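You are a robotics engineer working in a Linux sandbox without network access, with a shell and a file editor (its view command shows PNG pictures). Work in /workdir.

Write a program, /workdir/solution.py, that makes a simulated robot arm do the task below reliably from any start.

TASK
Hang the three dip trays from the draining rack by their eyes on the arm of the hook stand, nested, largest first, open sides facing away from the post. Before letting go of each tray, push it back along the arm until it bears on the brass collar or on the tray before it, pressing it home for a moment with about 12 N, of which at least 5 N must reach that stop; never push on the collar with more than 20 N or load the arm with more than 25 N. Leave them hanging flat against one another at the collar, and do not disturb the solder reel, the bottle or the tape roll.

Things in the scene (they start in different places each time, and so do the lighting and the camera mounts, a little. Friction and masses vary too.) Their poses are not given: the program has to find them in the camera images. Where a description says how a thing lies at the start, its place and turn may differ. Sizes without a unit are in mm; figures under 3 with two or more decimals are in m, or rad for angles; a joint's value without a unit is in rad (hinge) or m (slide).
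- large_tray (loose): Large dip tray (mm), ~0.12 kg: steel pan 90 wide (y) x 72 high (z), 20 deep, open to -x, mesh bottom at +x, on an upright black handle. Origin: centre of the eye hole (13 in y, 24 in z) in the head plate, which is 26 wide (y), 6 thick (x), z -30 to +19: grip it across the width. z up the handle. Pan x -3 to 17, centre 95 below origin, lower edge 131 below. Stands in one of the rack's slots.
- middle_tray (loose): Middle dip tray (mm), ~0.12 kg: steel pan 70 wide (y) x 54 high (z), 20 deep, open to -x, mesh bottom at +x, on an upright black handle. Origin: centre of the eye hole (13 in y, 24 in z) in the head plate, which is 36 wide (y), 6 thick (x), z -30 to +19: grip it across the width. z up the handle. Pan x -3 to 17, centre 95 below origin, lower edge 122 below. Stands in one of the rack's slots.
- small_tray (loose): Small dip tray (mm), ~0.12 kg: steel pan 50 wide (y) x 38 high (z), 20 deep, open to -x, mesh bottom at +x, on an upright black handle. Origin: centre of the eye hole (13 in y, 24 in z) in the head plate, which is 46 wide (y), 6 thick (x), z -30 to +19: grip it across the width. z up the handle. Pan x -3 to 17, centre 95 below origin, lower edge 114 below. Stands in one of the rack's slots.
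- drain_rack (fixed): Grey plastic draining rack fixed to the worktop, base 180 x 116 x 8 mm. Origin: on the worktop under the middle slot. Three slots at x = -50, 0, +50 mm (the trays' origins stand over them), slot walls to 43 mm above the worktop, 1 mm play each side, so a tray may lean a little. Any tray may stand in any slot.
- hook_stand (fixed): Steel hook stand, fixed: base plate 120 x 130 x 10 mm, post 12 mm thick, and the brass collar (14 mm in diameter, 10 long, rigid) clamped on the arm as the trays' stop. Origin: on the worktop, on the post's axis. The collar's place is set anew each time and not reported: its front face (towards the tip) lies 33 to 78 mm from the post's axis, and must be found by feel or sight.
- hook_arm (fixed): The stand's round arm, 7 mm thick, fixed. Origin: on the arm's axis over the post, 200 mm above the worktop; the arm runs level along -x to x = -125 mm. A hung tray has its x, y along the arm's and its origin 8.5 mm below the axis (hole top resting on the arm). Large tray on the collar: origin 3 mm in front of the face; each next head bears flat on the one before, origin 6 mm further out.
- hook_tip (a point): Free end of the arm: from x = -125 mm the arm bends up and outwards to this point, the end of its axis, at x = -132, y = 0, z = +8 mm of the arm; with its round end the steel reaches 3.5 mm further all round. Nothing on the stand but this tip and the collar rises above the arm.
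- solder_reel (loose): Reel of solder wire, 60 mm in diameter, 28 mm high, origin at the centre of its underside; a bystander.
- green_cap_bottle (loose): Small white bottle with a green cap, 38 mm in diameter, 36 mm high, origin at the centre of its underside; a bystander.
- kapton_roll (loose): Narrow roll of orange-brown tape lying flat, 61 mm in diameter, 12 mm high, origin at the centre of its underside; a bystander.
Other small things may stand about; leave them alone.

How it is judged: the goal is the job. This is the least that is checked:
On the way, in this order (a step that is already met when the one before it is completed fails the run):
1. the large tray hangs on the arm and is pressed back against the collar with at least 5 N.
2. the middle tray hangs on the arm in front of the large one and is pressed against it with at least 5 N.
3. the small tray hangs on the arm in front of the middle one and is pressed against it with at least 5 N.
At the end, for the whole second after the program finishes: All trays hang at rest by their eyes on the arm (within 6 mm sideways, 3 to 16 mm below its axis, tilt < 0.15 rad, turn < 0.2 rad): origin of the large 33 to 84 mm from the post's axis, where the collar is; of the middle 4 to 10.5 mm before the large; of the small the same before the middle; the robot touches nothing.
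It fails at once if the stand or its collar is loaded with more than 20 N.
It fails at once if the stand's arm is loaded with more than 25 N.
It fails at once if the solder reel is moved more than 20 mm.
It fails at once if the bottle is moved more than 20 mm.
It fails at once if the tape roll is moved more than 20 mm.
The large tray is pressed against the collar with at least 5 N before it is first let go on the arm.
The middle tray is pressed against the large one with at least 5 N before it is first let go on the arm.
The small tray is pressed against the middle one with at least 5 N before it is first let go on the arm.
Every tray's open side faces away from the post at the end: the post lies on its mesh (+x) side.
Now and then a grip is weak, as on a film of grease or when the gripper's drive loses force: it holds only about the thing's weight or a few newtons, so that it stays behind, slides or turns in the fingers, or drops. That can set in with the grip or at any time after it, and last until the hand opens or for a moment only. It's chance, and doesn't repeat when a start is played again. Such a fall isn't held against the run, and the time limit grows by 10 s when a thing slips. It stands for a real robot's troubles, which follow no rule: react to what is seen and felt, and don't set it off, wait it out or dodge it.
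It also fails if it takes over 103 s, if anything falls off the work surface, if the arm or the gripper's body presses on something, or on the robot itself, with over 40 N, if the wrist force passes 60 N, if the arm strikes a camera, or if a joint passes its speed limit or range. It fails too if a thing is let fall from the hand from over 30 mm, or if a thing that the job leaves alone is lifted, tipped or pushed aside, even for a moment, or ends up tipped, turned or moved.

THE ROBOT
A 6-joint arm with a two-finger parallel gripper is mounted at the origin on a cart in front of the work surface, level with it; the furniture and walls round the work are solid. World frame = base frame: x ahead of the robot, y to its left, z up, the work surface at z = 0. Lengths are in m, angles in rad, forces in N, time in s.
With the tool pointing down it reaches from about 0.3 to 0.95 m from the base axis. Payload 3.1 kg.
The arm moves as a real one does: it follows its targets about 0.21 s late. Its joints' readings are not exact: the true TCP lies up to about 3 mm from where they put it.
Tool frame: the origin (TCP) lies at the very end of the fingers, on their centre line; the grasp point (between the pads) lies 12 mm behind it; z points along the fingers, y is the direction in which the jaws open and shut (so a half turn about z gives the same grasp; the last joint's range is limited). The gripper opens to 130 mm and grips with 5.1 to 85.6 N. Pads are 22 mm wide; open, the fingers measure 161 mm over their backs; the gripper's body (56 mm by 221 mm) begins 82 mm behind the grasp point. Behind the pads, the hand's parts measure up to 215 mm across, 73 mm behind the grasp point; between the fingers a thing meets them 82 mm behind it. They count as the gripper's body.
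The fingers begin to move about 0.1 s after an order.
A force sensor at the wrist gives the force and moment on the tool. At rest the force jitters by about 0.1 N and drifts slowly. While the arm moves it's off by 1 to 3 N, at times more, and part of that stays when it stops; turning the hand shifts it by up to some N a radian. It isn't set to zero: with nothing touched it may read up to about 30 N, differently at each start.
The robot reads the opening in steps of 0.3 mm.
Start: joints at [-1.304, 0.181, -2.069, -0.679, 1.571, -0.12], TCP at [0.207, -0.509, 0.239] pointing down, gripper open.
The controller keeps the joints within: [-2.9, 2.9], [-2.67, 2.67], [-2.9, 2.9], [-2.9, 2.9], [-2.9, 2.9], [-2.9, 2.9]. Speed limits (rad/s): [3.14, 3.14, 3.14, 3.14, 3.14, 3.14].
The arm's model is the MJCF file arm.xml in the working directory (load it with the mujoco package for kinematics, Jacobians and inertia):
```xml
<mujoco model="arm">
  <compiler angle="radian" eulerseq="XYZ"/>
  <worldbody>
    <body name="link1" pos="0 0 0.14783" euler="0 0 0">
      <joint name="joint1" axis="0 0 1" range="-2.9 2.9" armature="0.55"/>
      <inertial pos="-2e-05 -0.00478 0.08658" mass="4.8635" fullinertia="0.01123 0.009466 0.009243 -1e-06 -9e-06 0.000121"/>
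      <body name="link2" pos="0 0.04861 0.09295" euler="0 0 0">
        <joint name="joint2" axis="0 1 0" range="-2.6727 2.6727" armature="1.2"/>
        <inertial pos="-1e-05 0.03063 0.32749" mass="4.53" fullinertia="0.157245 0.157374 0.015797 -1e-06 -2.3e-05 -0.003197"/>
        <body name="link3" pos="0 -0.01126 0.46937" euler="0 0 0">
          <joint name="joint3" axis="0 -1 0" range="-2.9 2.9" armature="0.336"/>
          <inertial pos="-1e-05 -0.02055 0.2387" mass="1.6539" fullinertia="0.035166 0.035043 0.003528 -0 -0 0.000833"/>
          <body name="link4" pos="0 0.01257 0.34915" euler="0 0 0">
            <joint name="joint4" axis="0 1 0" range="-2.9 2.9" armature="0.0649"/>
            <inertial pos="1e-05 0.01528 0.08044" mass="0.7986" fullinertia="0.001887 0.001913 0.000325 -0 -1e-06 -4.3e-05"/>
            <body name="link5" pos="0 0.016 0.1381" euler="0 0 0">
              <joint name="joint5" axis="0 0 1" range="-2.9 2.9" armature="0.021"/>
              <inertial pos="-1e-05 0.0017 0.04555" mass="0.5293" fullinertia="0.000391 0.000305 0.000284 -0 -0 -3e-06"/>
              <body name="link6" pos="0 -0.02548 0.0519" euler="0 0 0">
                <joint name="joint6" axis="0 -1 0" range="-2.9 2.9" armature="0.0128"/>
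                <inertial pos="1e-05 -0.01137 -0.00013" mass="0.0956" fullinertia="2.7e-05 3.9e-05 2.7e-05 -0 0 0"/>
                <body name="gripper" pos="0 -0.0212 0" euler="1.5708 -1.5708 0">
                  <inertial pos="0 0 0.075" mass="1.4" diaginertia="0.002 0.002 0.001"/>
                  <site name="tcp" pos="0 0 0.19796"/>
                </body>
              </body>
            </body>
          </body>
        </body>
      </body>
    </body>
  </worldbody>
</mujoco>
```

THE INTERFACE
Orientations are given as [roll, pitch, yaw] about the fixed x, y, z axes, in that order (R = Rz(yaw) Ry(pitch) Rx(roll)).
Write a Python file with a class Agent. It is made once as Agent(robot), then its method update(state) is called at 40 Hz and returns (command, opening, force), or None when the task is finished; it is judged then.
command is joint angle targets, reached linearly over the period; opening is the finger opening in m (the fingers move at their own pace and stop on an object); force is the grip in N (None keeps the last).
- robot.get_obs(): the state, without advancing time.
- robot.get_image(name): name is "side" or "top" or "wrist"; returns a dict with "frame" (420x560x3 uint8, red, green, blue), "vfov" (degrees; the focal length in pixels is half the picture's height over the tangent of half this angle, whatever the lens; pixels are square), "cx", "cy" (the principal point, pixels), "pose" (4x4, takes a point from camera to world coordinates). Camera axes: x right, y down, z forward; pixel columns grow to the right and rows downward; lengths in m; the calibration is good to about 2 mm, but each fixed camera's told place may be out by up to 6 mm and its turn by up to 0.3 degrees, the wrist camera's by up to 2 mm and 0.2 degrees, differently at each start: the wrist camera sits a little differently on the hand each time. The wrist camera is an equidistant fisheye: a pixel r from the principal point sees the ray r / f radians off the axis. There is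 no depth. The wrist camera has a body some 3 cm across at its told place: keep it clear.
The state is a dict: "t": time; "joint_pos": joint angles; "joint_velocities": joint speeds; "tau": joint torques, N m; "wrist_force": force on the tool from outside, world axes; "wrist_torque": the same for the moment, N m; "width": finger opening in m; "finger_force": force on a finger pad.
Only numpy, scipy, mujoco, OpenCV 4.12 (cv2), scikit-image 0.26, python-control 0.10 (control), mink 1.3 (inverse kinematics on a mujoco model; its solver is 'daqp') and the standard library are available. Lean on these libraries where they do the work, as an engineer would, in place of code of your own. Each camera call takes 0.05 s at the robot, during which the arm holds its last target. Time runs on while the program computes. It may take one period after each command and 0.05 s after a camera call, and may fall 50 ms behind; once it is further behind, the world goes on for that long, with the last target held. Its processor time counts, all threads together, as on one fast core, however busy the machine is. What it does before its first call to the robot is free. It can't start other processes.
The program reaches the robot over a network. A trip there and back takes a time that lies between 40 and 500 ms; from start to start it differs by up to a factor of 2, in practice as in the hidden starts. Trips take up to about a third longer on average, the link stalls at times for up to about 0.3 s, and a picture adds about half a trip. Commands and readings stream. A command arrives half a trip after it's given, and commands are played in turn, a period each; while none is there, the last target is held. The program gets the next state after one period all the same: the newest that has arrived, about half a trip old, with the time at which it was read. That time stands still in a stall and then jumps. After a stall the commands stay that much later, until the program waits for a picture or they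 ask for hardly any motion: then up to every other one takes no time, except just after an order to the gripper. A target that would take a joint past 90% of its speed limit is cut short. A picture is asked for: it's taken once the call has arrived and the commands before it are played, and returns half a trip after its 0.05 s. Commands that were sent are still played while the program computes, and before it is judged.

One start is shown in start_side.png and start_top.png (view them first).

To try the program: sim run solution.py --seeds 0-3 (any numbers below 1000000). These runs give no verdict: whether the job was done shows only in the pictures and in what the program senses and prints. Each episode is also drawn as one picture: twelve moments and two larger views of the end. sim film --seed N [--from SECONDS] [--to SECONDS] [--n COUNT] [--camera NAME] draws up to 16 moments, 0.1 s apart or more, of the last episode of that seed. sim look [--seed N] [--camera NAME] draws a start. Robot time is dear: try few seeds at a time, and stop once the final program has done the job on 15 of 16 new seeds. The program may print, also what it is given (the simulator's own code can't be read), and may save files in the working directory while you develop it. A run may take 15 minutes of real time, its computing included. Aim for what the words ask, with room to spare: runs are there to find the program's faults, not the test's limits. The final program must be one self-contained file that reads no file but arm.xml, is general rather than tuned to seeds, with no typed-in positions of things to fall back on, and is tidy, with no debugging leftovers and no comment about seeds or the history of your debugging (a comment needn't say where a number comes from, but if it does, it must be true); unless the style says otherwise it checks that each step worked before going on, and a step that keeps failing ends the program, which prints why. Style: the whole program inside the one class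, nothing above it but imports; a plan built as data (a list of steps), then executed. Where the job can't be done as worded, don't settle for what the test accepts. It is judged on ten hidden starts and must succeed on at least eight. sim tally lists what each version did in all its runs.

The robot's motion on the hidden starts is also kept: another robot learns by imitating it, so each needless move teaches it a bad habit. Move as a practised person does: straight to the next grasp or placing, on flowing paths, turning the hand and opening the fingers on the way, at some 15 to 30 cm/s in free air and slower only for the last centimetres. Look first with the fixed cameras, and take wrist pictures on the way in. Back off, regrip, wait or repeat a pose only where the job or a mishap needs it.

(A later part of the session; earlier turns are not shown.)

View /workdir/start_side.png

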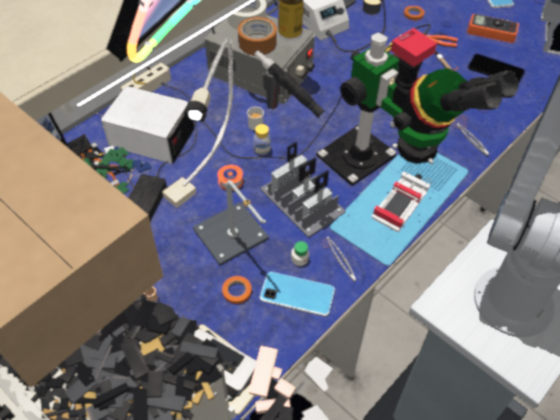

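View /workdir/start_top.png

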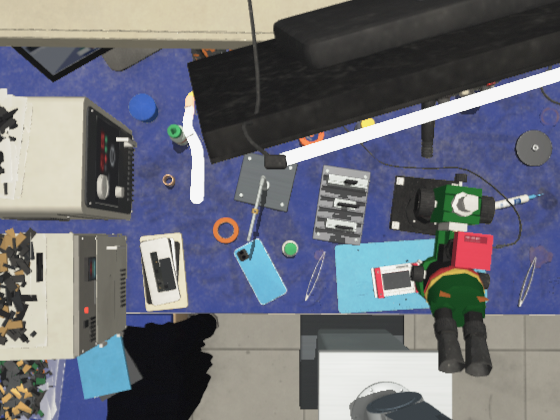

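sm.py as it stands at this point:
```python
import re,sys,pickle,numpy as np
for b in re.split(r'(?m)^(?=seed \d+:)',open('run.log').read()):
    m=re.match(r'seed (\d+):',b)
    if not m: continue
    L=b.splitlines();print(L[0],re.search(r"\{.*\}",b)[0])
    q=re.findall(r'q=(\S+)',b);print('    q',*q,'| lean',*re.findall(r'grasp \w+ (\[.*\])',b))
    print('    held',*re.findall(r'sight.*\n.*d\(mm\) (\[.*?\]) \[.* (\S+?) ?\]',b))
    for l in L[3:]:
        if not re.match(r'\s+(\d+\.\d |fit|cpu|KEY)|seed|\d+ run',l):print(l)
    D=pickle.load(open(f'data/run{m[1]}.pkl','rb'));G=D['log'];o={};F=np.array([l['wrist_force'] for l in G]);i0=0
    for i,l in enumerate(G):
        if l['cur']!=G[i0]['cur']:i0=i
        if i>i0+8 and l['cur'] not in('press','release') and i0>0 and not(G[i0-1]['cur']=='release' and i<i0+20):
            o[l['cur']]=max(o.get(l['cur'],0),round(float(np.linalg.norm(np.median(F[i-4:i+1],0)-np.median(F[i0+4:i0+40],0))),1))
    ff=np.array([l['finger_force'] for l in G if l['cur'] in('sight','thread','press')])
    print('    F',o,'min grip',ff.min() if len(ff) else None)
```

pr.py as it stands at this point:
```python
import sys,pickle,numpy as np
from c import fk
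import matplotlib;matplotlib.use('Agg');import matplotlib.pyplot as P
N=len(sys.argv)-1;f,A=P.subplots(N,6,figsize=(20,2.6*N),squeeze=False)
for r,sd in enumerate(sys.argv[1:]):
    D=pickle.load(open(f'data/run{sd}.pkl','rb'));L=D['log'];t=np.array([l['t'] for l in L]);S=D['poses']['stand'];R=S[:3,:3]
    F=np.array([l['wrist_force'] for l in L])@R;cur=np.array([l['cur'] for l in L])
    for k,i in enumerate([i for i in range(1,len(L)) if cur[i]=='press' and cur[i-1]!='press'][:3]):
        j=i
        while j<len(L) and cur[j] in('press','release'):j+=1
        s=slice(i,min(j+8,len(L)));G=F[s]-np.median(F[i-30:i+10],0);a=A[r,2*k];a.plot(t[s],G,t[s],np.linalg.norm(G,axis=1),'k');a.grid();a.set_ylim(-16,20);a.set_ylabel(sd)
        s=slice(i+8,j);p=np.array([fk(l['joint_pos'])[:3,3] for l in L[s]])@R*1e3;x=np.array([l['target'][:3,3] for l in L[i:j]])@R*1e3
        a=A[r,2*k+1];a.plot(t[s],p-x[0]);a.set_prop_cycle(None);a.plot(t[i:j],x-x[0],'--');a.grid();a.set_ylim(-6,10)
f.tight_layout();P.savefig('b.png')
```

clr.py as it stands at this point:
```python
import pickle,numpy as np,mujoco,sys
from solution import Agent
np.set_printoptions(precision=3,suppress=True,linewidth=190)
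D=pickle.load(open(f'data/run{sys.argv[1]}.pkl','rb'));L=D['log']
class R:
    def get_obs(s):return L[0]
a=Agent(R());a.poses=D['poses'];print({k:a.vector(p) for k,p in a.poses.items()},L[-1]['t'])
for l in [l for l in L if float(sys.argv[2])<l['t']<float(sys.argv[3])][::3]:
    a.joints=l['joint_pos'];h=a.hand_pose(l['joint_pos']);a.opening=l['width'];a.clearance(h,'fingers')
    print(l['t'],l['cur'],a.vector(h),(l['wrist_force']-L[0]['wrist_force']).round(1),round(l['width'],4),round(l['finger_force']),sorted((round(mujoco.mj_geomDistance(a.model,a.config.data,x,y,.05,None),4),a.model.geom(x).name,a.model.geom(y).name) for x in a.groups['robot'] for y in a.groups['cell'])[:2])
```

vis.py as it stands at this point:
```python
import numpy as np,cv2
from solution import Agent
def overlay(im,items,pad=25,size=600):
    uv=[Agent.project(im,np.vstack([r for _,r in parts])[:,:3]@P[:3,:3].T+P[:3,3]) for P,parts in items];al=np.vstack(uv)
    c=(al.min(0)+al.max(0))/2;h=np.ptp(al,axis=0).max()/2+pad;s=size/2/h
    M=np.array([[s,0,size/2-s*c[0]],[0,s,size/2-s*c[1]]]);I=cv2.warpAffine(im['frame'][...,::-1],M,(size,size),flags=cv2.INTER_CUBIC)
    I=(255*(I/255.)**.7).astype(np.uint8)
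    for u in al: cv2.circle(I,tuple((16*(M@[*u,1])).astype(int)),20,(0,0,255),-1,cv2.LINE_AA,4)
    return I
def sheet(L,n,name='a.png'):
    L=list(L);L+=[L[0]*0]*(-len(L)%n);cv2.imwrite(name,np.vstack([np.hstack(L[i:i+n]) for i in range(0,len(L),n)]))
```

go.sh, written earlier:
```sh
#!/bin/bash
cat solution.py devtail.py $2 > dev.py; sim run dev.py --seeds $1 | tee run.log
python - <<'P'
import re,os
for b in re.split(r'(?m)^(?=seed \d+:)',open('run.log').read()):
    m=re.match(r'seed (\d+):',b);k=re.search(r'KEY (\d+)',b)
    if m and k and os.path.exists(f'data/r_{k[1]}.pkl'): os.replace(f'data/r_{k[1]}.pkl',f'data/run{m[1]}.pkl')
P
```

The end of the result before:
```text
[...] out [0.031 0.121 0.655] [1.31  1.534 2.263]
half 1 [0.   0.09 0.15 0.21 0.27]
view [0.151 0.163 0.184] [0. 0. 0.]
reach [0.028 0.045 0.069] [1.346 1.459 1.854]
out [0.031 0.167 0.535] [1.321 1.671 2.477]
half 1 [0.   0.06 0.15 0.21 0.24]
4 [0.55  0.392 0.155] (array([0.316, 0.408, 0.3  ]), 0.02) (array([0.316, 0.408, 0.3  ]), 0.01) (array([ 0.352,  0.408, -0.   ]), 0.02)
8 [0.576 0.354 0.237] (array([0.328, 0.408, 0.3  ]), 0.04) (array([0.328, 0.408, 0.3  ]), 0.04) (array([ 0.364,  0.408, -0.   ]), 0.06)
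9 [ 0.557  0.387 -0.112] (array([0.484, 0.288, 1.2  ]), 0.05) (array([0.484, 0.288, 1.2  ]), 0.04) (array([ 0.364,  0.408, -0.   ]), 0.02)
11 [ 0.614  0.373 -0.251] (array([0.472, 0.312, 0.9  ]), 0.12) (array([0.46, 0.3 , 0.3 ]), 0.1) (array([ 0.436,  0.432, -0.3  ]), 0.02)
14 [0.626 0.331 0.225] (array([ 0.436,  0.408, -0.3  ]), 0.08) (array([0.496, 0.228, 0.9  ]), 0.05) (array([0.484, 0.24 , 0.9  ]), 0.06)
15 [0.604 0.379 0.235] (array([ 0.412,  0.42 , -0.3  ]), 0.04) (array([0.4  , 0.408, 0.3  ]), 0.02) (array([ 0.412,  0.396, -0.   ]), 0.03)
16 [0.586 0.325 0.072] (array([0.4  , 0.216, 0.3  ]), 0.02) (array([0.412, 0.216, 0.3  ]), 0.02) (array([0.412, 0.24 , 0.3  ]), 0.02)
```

```bash
cd /workdir; ./go.sh 10-12 >/dev/null; python sm.py;  ./go.sh 15 >/dev/null; python sm.py; python pr.py 10 11 12 15
```

View /workdir/b.png

```text
seed 10: ran (51.99 s, 0.92 s of it while the program computed) {'wrist_N': 12.98, 'joint_speed': 0.27}
    q 1.00 1.00 1.00 0.81 1.00 1.00 0.93 1.00 1.00 0.96 0.95 1.00 0.80 1.00 0.93 0.82 | lean [0. 0.] [-0.1  0. ] [0. 0.] [0. 0.]
    held ('[-0.8  0.7 -2.1]', '-0.008') ('[-0.8  0.9 -3. ]', '0.048') ('[-1.8  0.9  0.7]', '-0.005') ('[-0.7  0.6 -1.9]', '0.001')
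    sight middle: the grip is weak (slid 3 mm, turned 0.05 rad)
    All three trays hang at the collar.
    F {'overview': 1.7, 'reach': 1.7, 'grasp': 0.8, 'carry': 3.5, 'thread': 1.0, 'set_down': 1.6, 'inspect': 1.4} min grip 59.98060975675344
seed 11: ran (46.04 s, 0.91 s of it while the program computed) {'wrist_N': 12.36, 'joint_speed': 0.27}
    q 1.00 0.98 1.00 0.75 0.96 1.00 0.68 0.68 0.97 1.00 0.82 0.98 0.61 0.67 0.96 | lean [0.2  0.09] [0.2  0.06] [0.   0.12]
    held ('[-0.  -0.9  1.1]', '0.004') ('[ 0.1 -0.6  2. ]', '-0.006') ('[ 0.2 -0.4  1.3]', '0.007')
    All three trays hang at the collar.
    F {'overview': 2.5, 'reach': 2.2, 'grasp': 1.1, 'carry': 2.4, 'thread': 1.0, 'inspect': 1.6} min grip 59.807688023429364
seed 12: ran (26.65 s, 0.67 s of it while the program computed) {'wrist_N': 12.47, 'joint_speed': 0.31}
    q 0.94 1.00 0.98 0.71 0.88 0.96 0.88 0.88 0.98 0.88 0.90 0.40 | lean [-0.1   0.15] [0.   0.18]
    held ('[ 0.2 -0.1  1.3]', '-0.003') ('[ 0.3 -0.2  0.8]', '0.024')
    sight middle: the grip is weak (slid 1 mm, turned 0.02 rad)
    reach middle: the tray is not where it should be
    Stopping: this cannot be put right.
    F {'overview': 2.1, 'reach': 1.7, 'grasp': 0.9, 'carry': 1.9, 'thread': 0.6, 'set_down': 2.3} min grip 59.969385890390186
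seed 15: ran (44.76 s, 0.68 s of it while the program computed) {'wrist_N': 13.99, 'joint_speed': 0.28}
    q 0.96 1.00 0.90 0.86 1.00 0.90 0.90 0.94 1.00 0.87 0.98 0.88 0.93 | lean [0.1  0.06] [0.   0.12] [-0.3   0.18]
    held ('[-0.1  1.3  2.7]', '-0.013') ('[-0.2  1.5  1.7]', '0.') ('[-0.8  1.2  0.6]', '0.01')
    All three trays hang at the collar.
    F {'overview': 1.8, 'reach': 2.4, 'grasp': 1.0, 'carry': 1.8, 'thread': 0.7, 'inspect': 1.1} min grip 59.998775124549866
```

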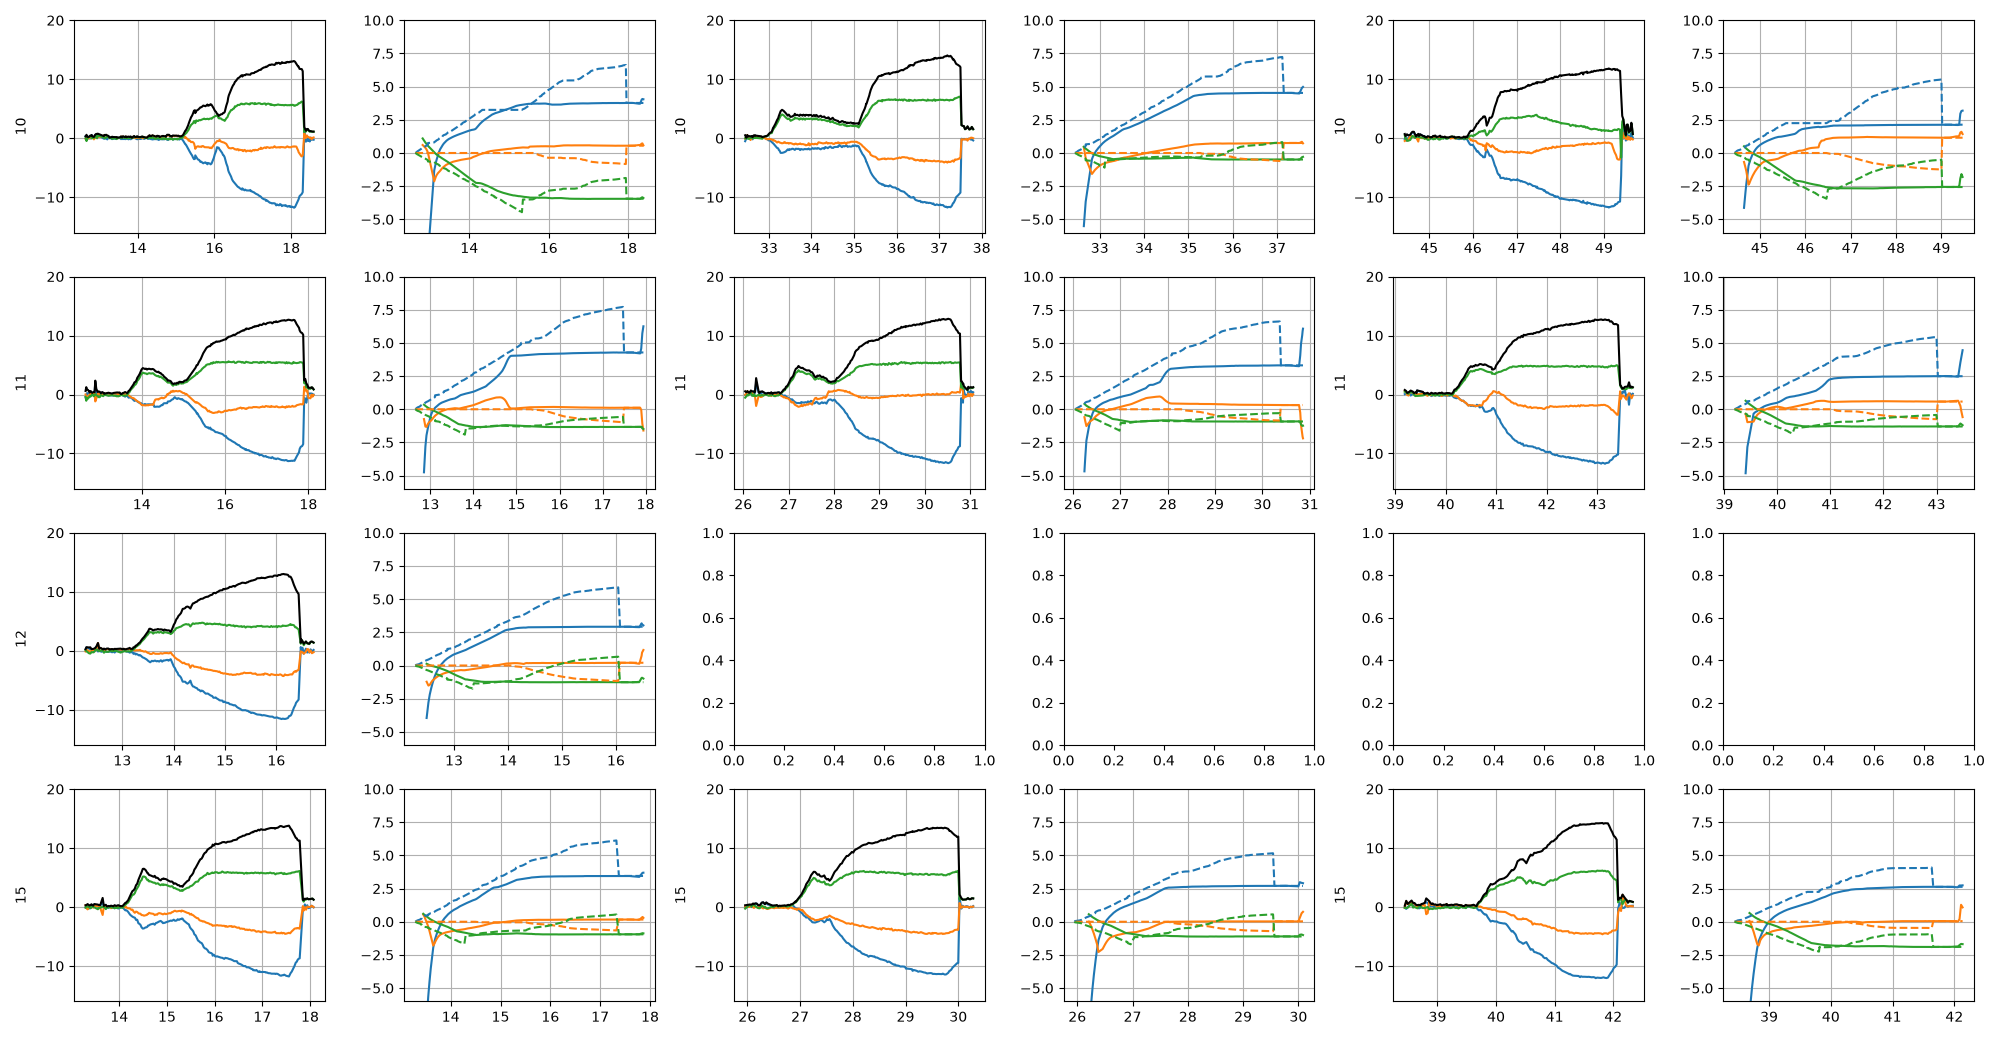

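```bash
cd /workdir; python clr.py 12 21 27 | cut -c1-130; sim film --seed 12 --from 23.2 --to 26.2 --n 12 --camera wrist; python - <<'E'
import pickle
from vis import *
D=pickle.load(open('data/run12.pkl','rb'))
sheet([overlay(D['ims'][i],[(f,parts)],60,600) for i,p,f,parts,q in D['fits'][-3:]],3)
E
```

View /workdir/a.png

View /workdir/pics/part_4_12.png

```text
{'rack': array([0.481, 0.113, 0.   , 0.15 , 0.   , 0.   ]), 'stand': array([0.622, 0.346, 0.2  , 0.111, 0.   , 0.   ]), 'large': a
21.025 carry [ 0.432  0.133  0.159  0.136 -0.179 -0.006] [ 0.1 -0.3 -1. ] 0.0358 15 [(0.0176, '3', '11'), (0.0358, '3', '9')]
21.1 carry [ 0.433  0.136  0.172  0.135 -0.177 -0.008] [-0.1 -0.8  0.5] 0.0358 15 [(0.0197, '3', '11'), (0.0422, '3', '9')]
21.1833 carry [ 0.434  0.143  0.184  0.133 -0.17  -0.009] [-0.4 -1.2  0.4] 0.0358 15 [(0.0254, '3', '11'), (0.05, '0', '10')]
21.2583 carry [ 0.436  0.154  0.192  0.132 -0.16  -0.009] [-0.2 -1.4  0.6] 0.0358 15 [(0.0337, '3', '11'), (0.05, '0', '10')]
21.3333 carry [ 0.438  0.168  0.198  0.13  -0.146 -0.009] [-1.3 -2.   0.8] 0.0358 15 [(0.0441, '3', '11'), (0.05, '0', '10')]
21.4 carry [ 0.441  0.183  0.201  0.127 -0.132 -0.011] [ 0.2 -0.2  0.7] 0.0358 15 [(0.05, '0', '10'), (0.05, '0', '11')]
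21.475 carry [ 0.444  0.203  0.203  0.125 -0.114 -0.01 ] [ 1.1 -0.5 -0.1] 0.0358 15 [(0.05, '0', '10'), (0.05, '0', '11')]
21.55 carry [ 0.447  0.223  0.203  0.122 -0.095 -0.01 ] [-0.2 -1.  -1.2] 0.0358 15 [(0.05, '0', '10'), (0.05, '0', '11')]
21.6167 carry [ 0.45   0.241  0.204  0.12  -0.078 -0.009] [ 0.1 -2.  -0.6] 0.0358 15 [(0.05, '0', '10'), (0.05, '0', '11')]
21.6917 carry [ 0.453  0.262  0.204  0.117 -0.059 -0.008] [-0.  -1.1 -0.9] 0.0358 15 [(0.05, '0', '10'), (0.05, '0', '11')]
21.7833 carry [ 0.455  0.285  0.203  0.116 -0.039 -0.006] [-0.3 -0.3  0.1] 0.0358 15 [(0.05, '0', '10'), (0.05, '0', '11')]
21.8333 carry [ 0.456  0.295  0.203  0.117 -0.029 -0.005] [-0.4  0.5 -0.5] 0.0358 15 [(0.05, '0', '10'), (0.05, '0', '11')]
21.9167 carry [ 0.458  0.308  0.203  0.115 -0.018 -0.004] [ 0.7  0.9 -0.8] 0.0358 15 [(0.05, '0', '10'), (0.05, '0', '11')]
22.4083 set_down [ 0.461  0.327  0.201  0.111 -0.    -0.   ] [-0.  -0.1 -0.9] 0.0358 15 [(0.05, '0', '10'), (0.05, '0', '11')]
22.4667 set_down [ 0.461  0.327  0.201  0.111 -0.    -0.   ] [ 0.  -0.3 -0.9] 0.0358 15 [(0.05, '0', '10'), (0.05, '0', '11')]
22.5583 set_down [ 0.462  0.327  0.201  0.111 -0.    -0.   ] [ 0.1 -0.6 -0.9] 0.0358 15 [(0.05, '0', '10'), (0.05, '0', '11')]
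22.6333 set_down [ 0.461  0.327  0.201  0.111 -0.    -0.   ] [ 0.1 -0.4 -1. ] 0.0358 15 [(0.05, '0', '10'), (0.05, '0', '11')]
22.7083 set_down [ 0.461  0.328  0.201  0.111 -0.    -0.   ] [ 0.5 -0.2 -1.2] 0.0358 15 [(0.05, '0', '10'), (0.05, '0', '11')]
22.7833 set_down [ 0.459  0.327  0.201  0.108 -0.001  0.002] [ 0.2 -0.2 -0.9] 0.0358 15 [(0.05, '0', '10'), (0.05, '0', '11')]
22.8583 set_down [ 0.455  0.326  0.2    0.105 -0.006 -0.   ] [ 1.5 -2.1 -1.2] 0.0358 14 [(0.05, '0', '10'), (0.05, '0', '11')]
22.9333 set_down [ 0.45   0.329  0.2    0.097 -0.004 -0.002] [ 0.3 -1.4 -0.4] 0.0358 15 [(0.05, '0', '10'), (0.05, '0', '11')]
23.0083 set_down [ 0.446  0.335  0.201  0.085 -0.003 -0.005] [ 0.8 -0.5 -1.1] 0.0358 15 [(0.05, '0', '10'), (0.05, '0', '11')]
23.0917 set_down [ 0.442  0.343  0.201  0.066 -0.002 -0.011] [-0.4 -0.6  0.8] 0.0358 15 [(0.05, '0', '10'), (0.05, '0', '11')]
23.1667 set_down [ 0.439  0.351  0.199  0.047 -0.003 -0.014] [-0.5 -0.8 -0.4] 0.0358 15 [(0.05, '0', '10'), (0.05, '0', '11')]
23.2417 set_down [ 0.436  0.36   0.196  0.032 -0.001 -0.018] [0.  0.2 0.1] 0.0358 15 [(0.05, '0', '10'), (0.05, '0', '11')]
23.3167 set_down [ 0.436  0.367  0.191  0.02   0.004 -0.022] [0.8 0.2 1. ] 0.0358 15 [(0.05, '0', '10'), (0.05, '0', '11')]
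23.3833 set_down [ 0.436  0.37   0.184  0.012  0.005 -0.024] [0.3 0.2 0.1] 0.0358 15 [(0.05, '0', '10'), (0.05, '0', '11')]
23.4667 set_down [ 0.436  0.372  0.173  0.007  0.005 -0.025] [ 0.   0.1 -0.6] 0.0358 15 [(0.05, '0', '10'), (0.05, '0', '11')]
23.5417 set_down [ 0.435  0.373  0.162  0.004  0.004 -0.025] [ 0.4  0.4 -1.1] 0.0358 15 [(0.05, '0', '10'), (0.05, '0', '11')]
23.6083 set_down [ 0.435  0.374  0.153  0.002  0.004 -0.025] [ 0.4 -0.2 -1.1] 0.0358 15 [(0.05, '0', '10'), (0.05, '0', '11')]
23.6833 set_down [ 0.435  0.374  0.143  0.001  0.004 -0.025] [ 0.3 -0.8 -1.7] 0.0358 15 [(0.05, '0', '10'), (0.05, '0', '11')]
23.7667 set_down [ 0.435  0.374  0.134  0.001  0.003 -0.024] [ 0.3 -0.4 -1.8] 0.0358 15 [(0.05, '0', '10'), (0.05, '0', '11')]
23.8333 set_down [ 0.435  0.374  0.128  0.001  0.003 -0.025] [ 0.2 -0.3 -1.4] 0.0358 15 [(0.05, '0', '10'), (0.05, '0', '11')]
23.8917 set_down [ 0.435  0.374  0.125  0.001  0.002 -0.025] [ 0.   0.  -0.8] 0.0358 15 [(0.05, '0', '10'), (0.05, '0', '11')]
23.975 set_down [ 0.435  0.374  0.12   0.001  0.002 -0.025] [ 0.  -0.2 -1.1] 0.0358 15 [(0.05, '0', '10'), (0.05, '0', '11')]
24.0667 set_down [ 0.435  0.374  0.118  0.001  0.002 -0.026] [-0.2 -0.2  1.4] 0.0358 15 [(0.05, '0', '10'), (0.05, '0', '11')]
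24.125 set_down [ 0.436  0.374  0.117  0.001  0.002 -0.027] [ 0.1 -0.5  1.7] 0.0358 15 [(0.05, '0', '10'), (0.05, '0', '11')]
24.2167 set_down [ 0.436  0.373  0.116  0.001  0.002 -0.027] [-0.2  0.1  1.5] 0.0358 15 [(0.05, '0', '10'), (0.05, '0', '11')]
24.2917 set_down [ 0.435  0.373  0.116  0.001  0.002 -0.026] [ 0.  -0.   0.7] 0.0358 15 [(0.05, '0', '10'), (0.05, '0', '11')]
24.3583 set_down [ 0.435  0.373  0.116  0.001  0.002 -0.026] [ 0.3 -0.2  0.4] 0.0358 15 [(0.05, '0', '10'), (0.05, '0', '11')]
24.4417 set_down [ 0.435  0.373  0.116  0.001  0.001 -0.026] [ 0.  -0.2  0.4] 0.0379 0 [(0.05, '0', '10'), (0.05, '0', '11')]
24.5 reach [ 0.435  0.373  0.116  0.001  0.    -0.025] [ 0.3 -0.3  0.3] 0.0501 0 [(0.05, '0', '10'), (0.05, '0', '11')]
24.5917 reach [ 0.435  0.373  0.116  0.001  0.    -0.025] [ 0.2 -0.4  0.5] 0.0602 0 [(0.05, '0', '10'), (0.05, '0', '11')]
24.6583 reach [ 0.435  0.373  0.117  0.001  0.    -0.025] [ 0.2 -0.2  0.5] 0.0615 0 [(0.05, '0', '10'), (0.05, '0', '11')]
24.7333 reach [ 0.435  0.373  0.117  0.001  0.    -0.025] [ 0.4 -0.2  0.6] 0.0618 0 [(0.05, '0', '10'), (0.05, '0', '11')]
24.8167 reach [ 0.434  0.373  0.118  0.001 -0.    -0.024] [-0.1 -0.1 -0. ] 0.0621 0 [(0.05, '0', '10'), (0.05, '0', '11')]
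24.8833 reach [ 0.434  0.373  0.12   0.001 -0.001 -0.022] [ 0.   0.1 -0.3] 0.0621 0 [(0.05, '0', '10'), (0.05, '0', '11')]
24.9583 reach [ 0.435  0.373  0.125 -0.    -0.    -0.019] [ 0.2  0.3 -1.3] 0.0621 0 [(0.05, '0', '10'), (0.05, '0', '11')]
25.0333 reach [ 0.435  0.373  0.132 -0.    -0.    -0.016] [ 0.3 -0.3 -0.4] 0.0621 0 [(0.05, '0', '10'), (0.05, '0', '11')]
picture: /workdir/pics/part_4_12.png
```

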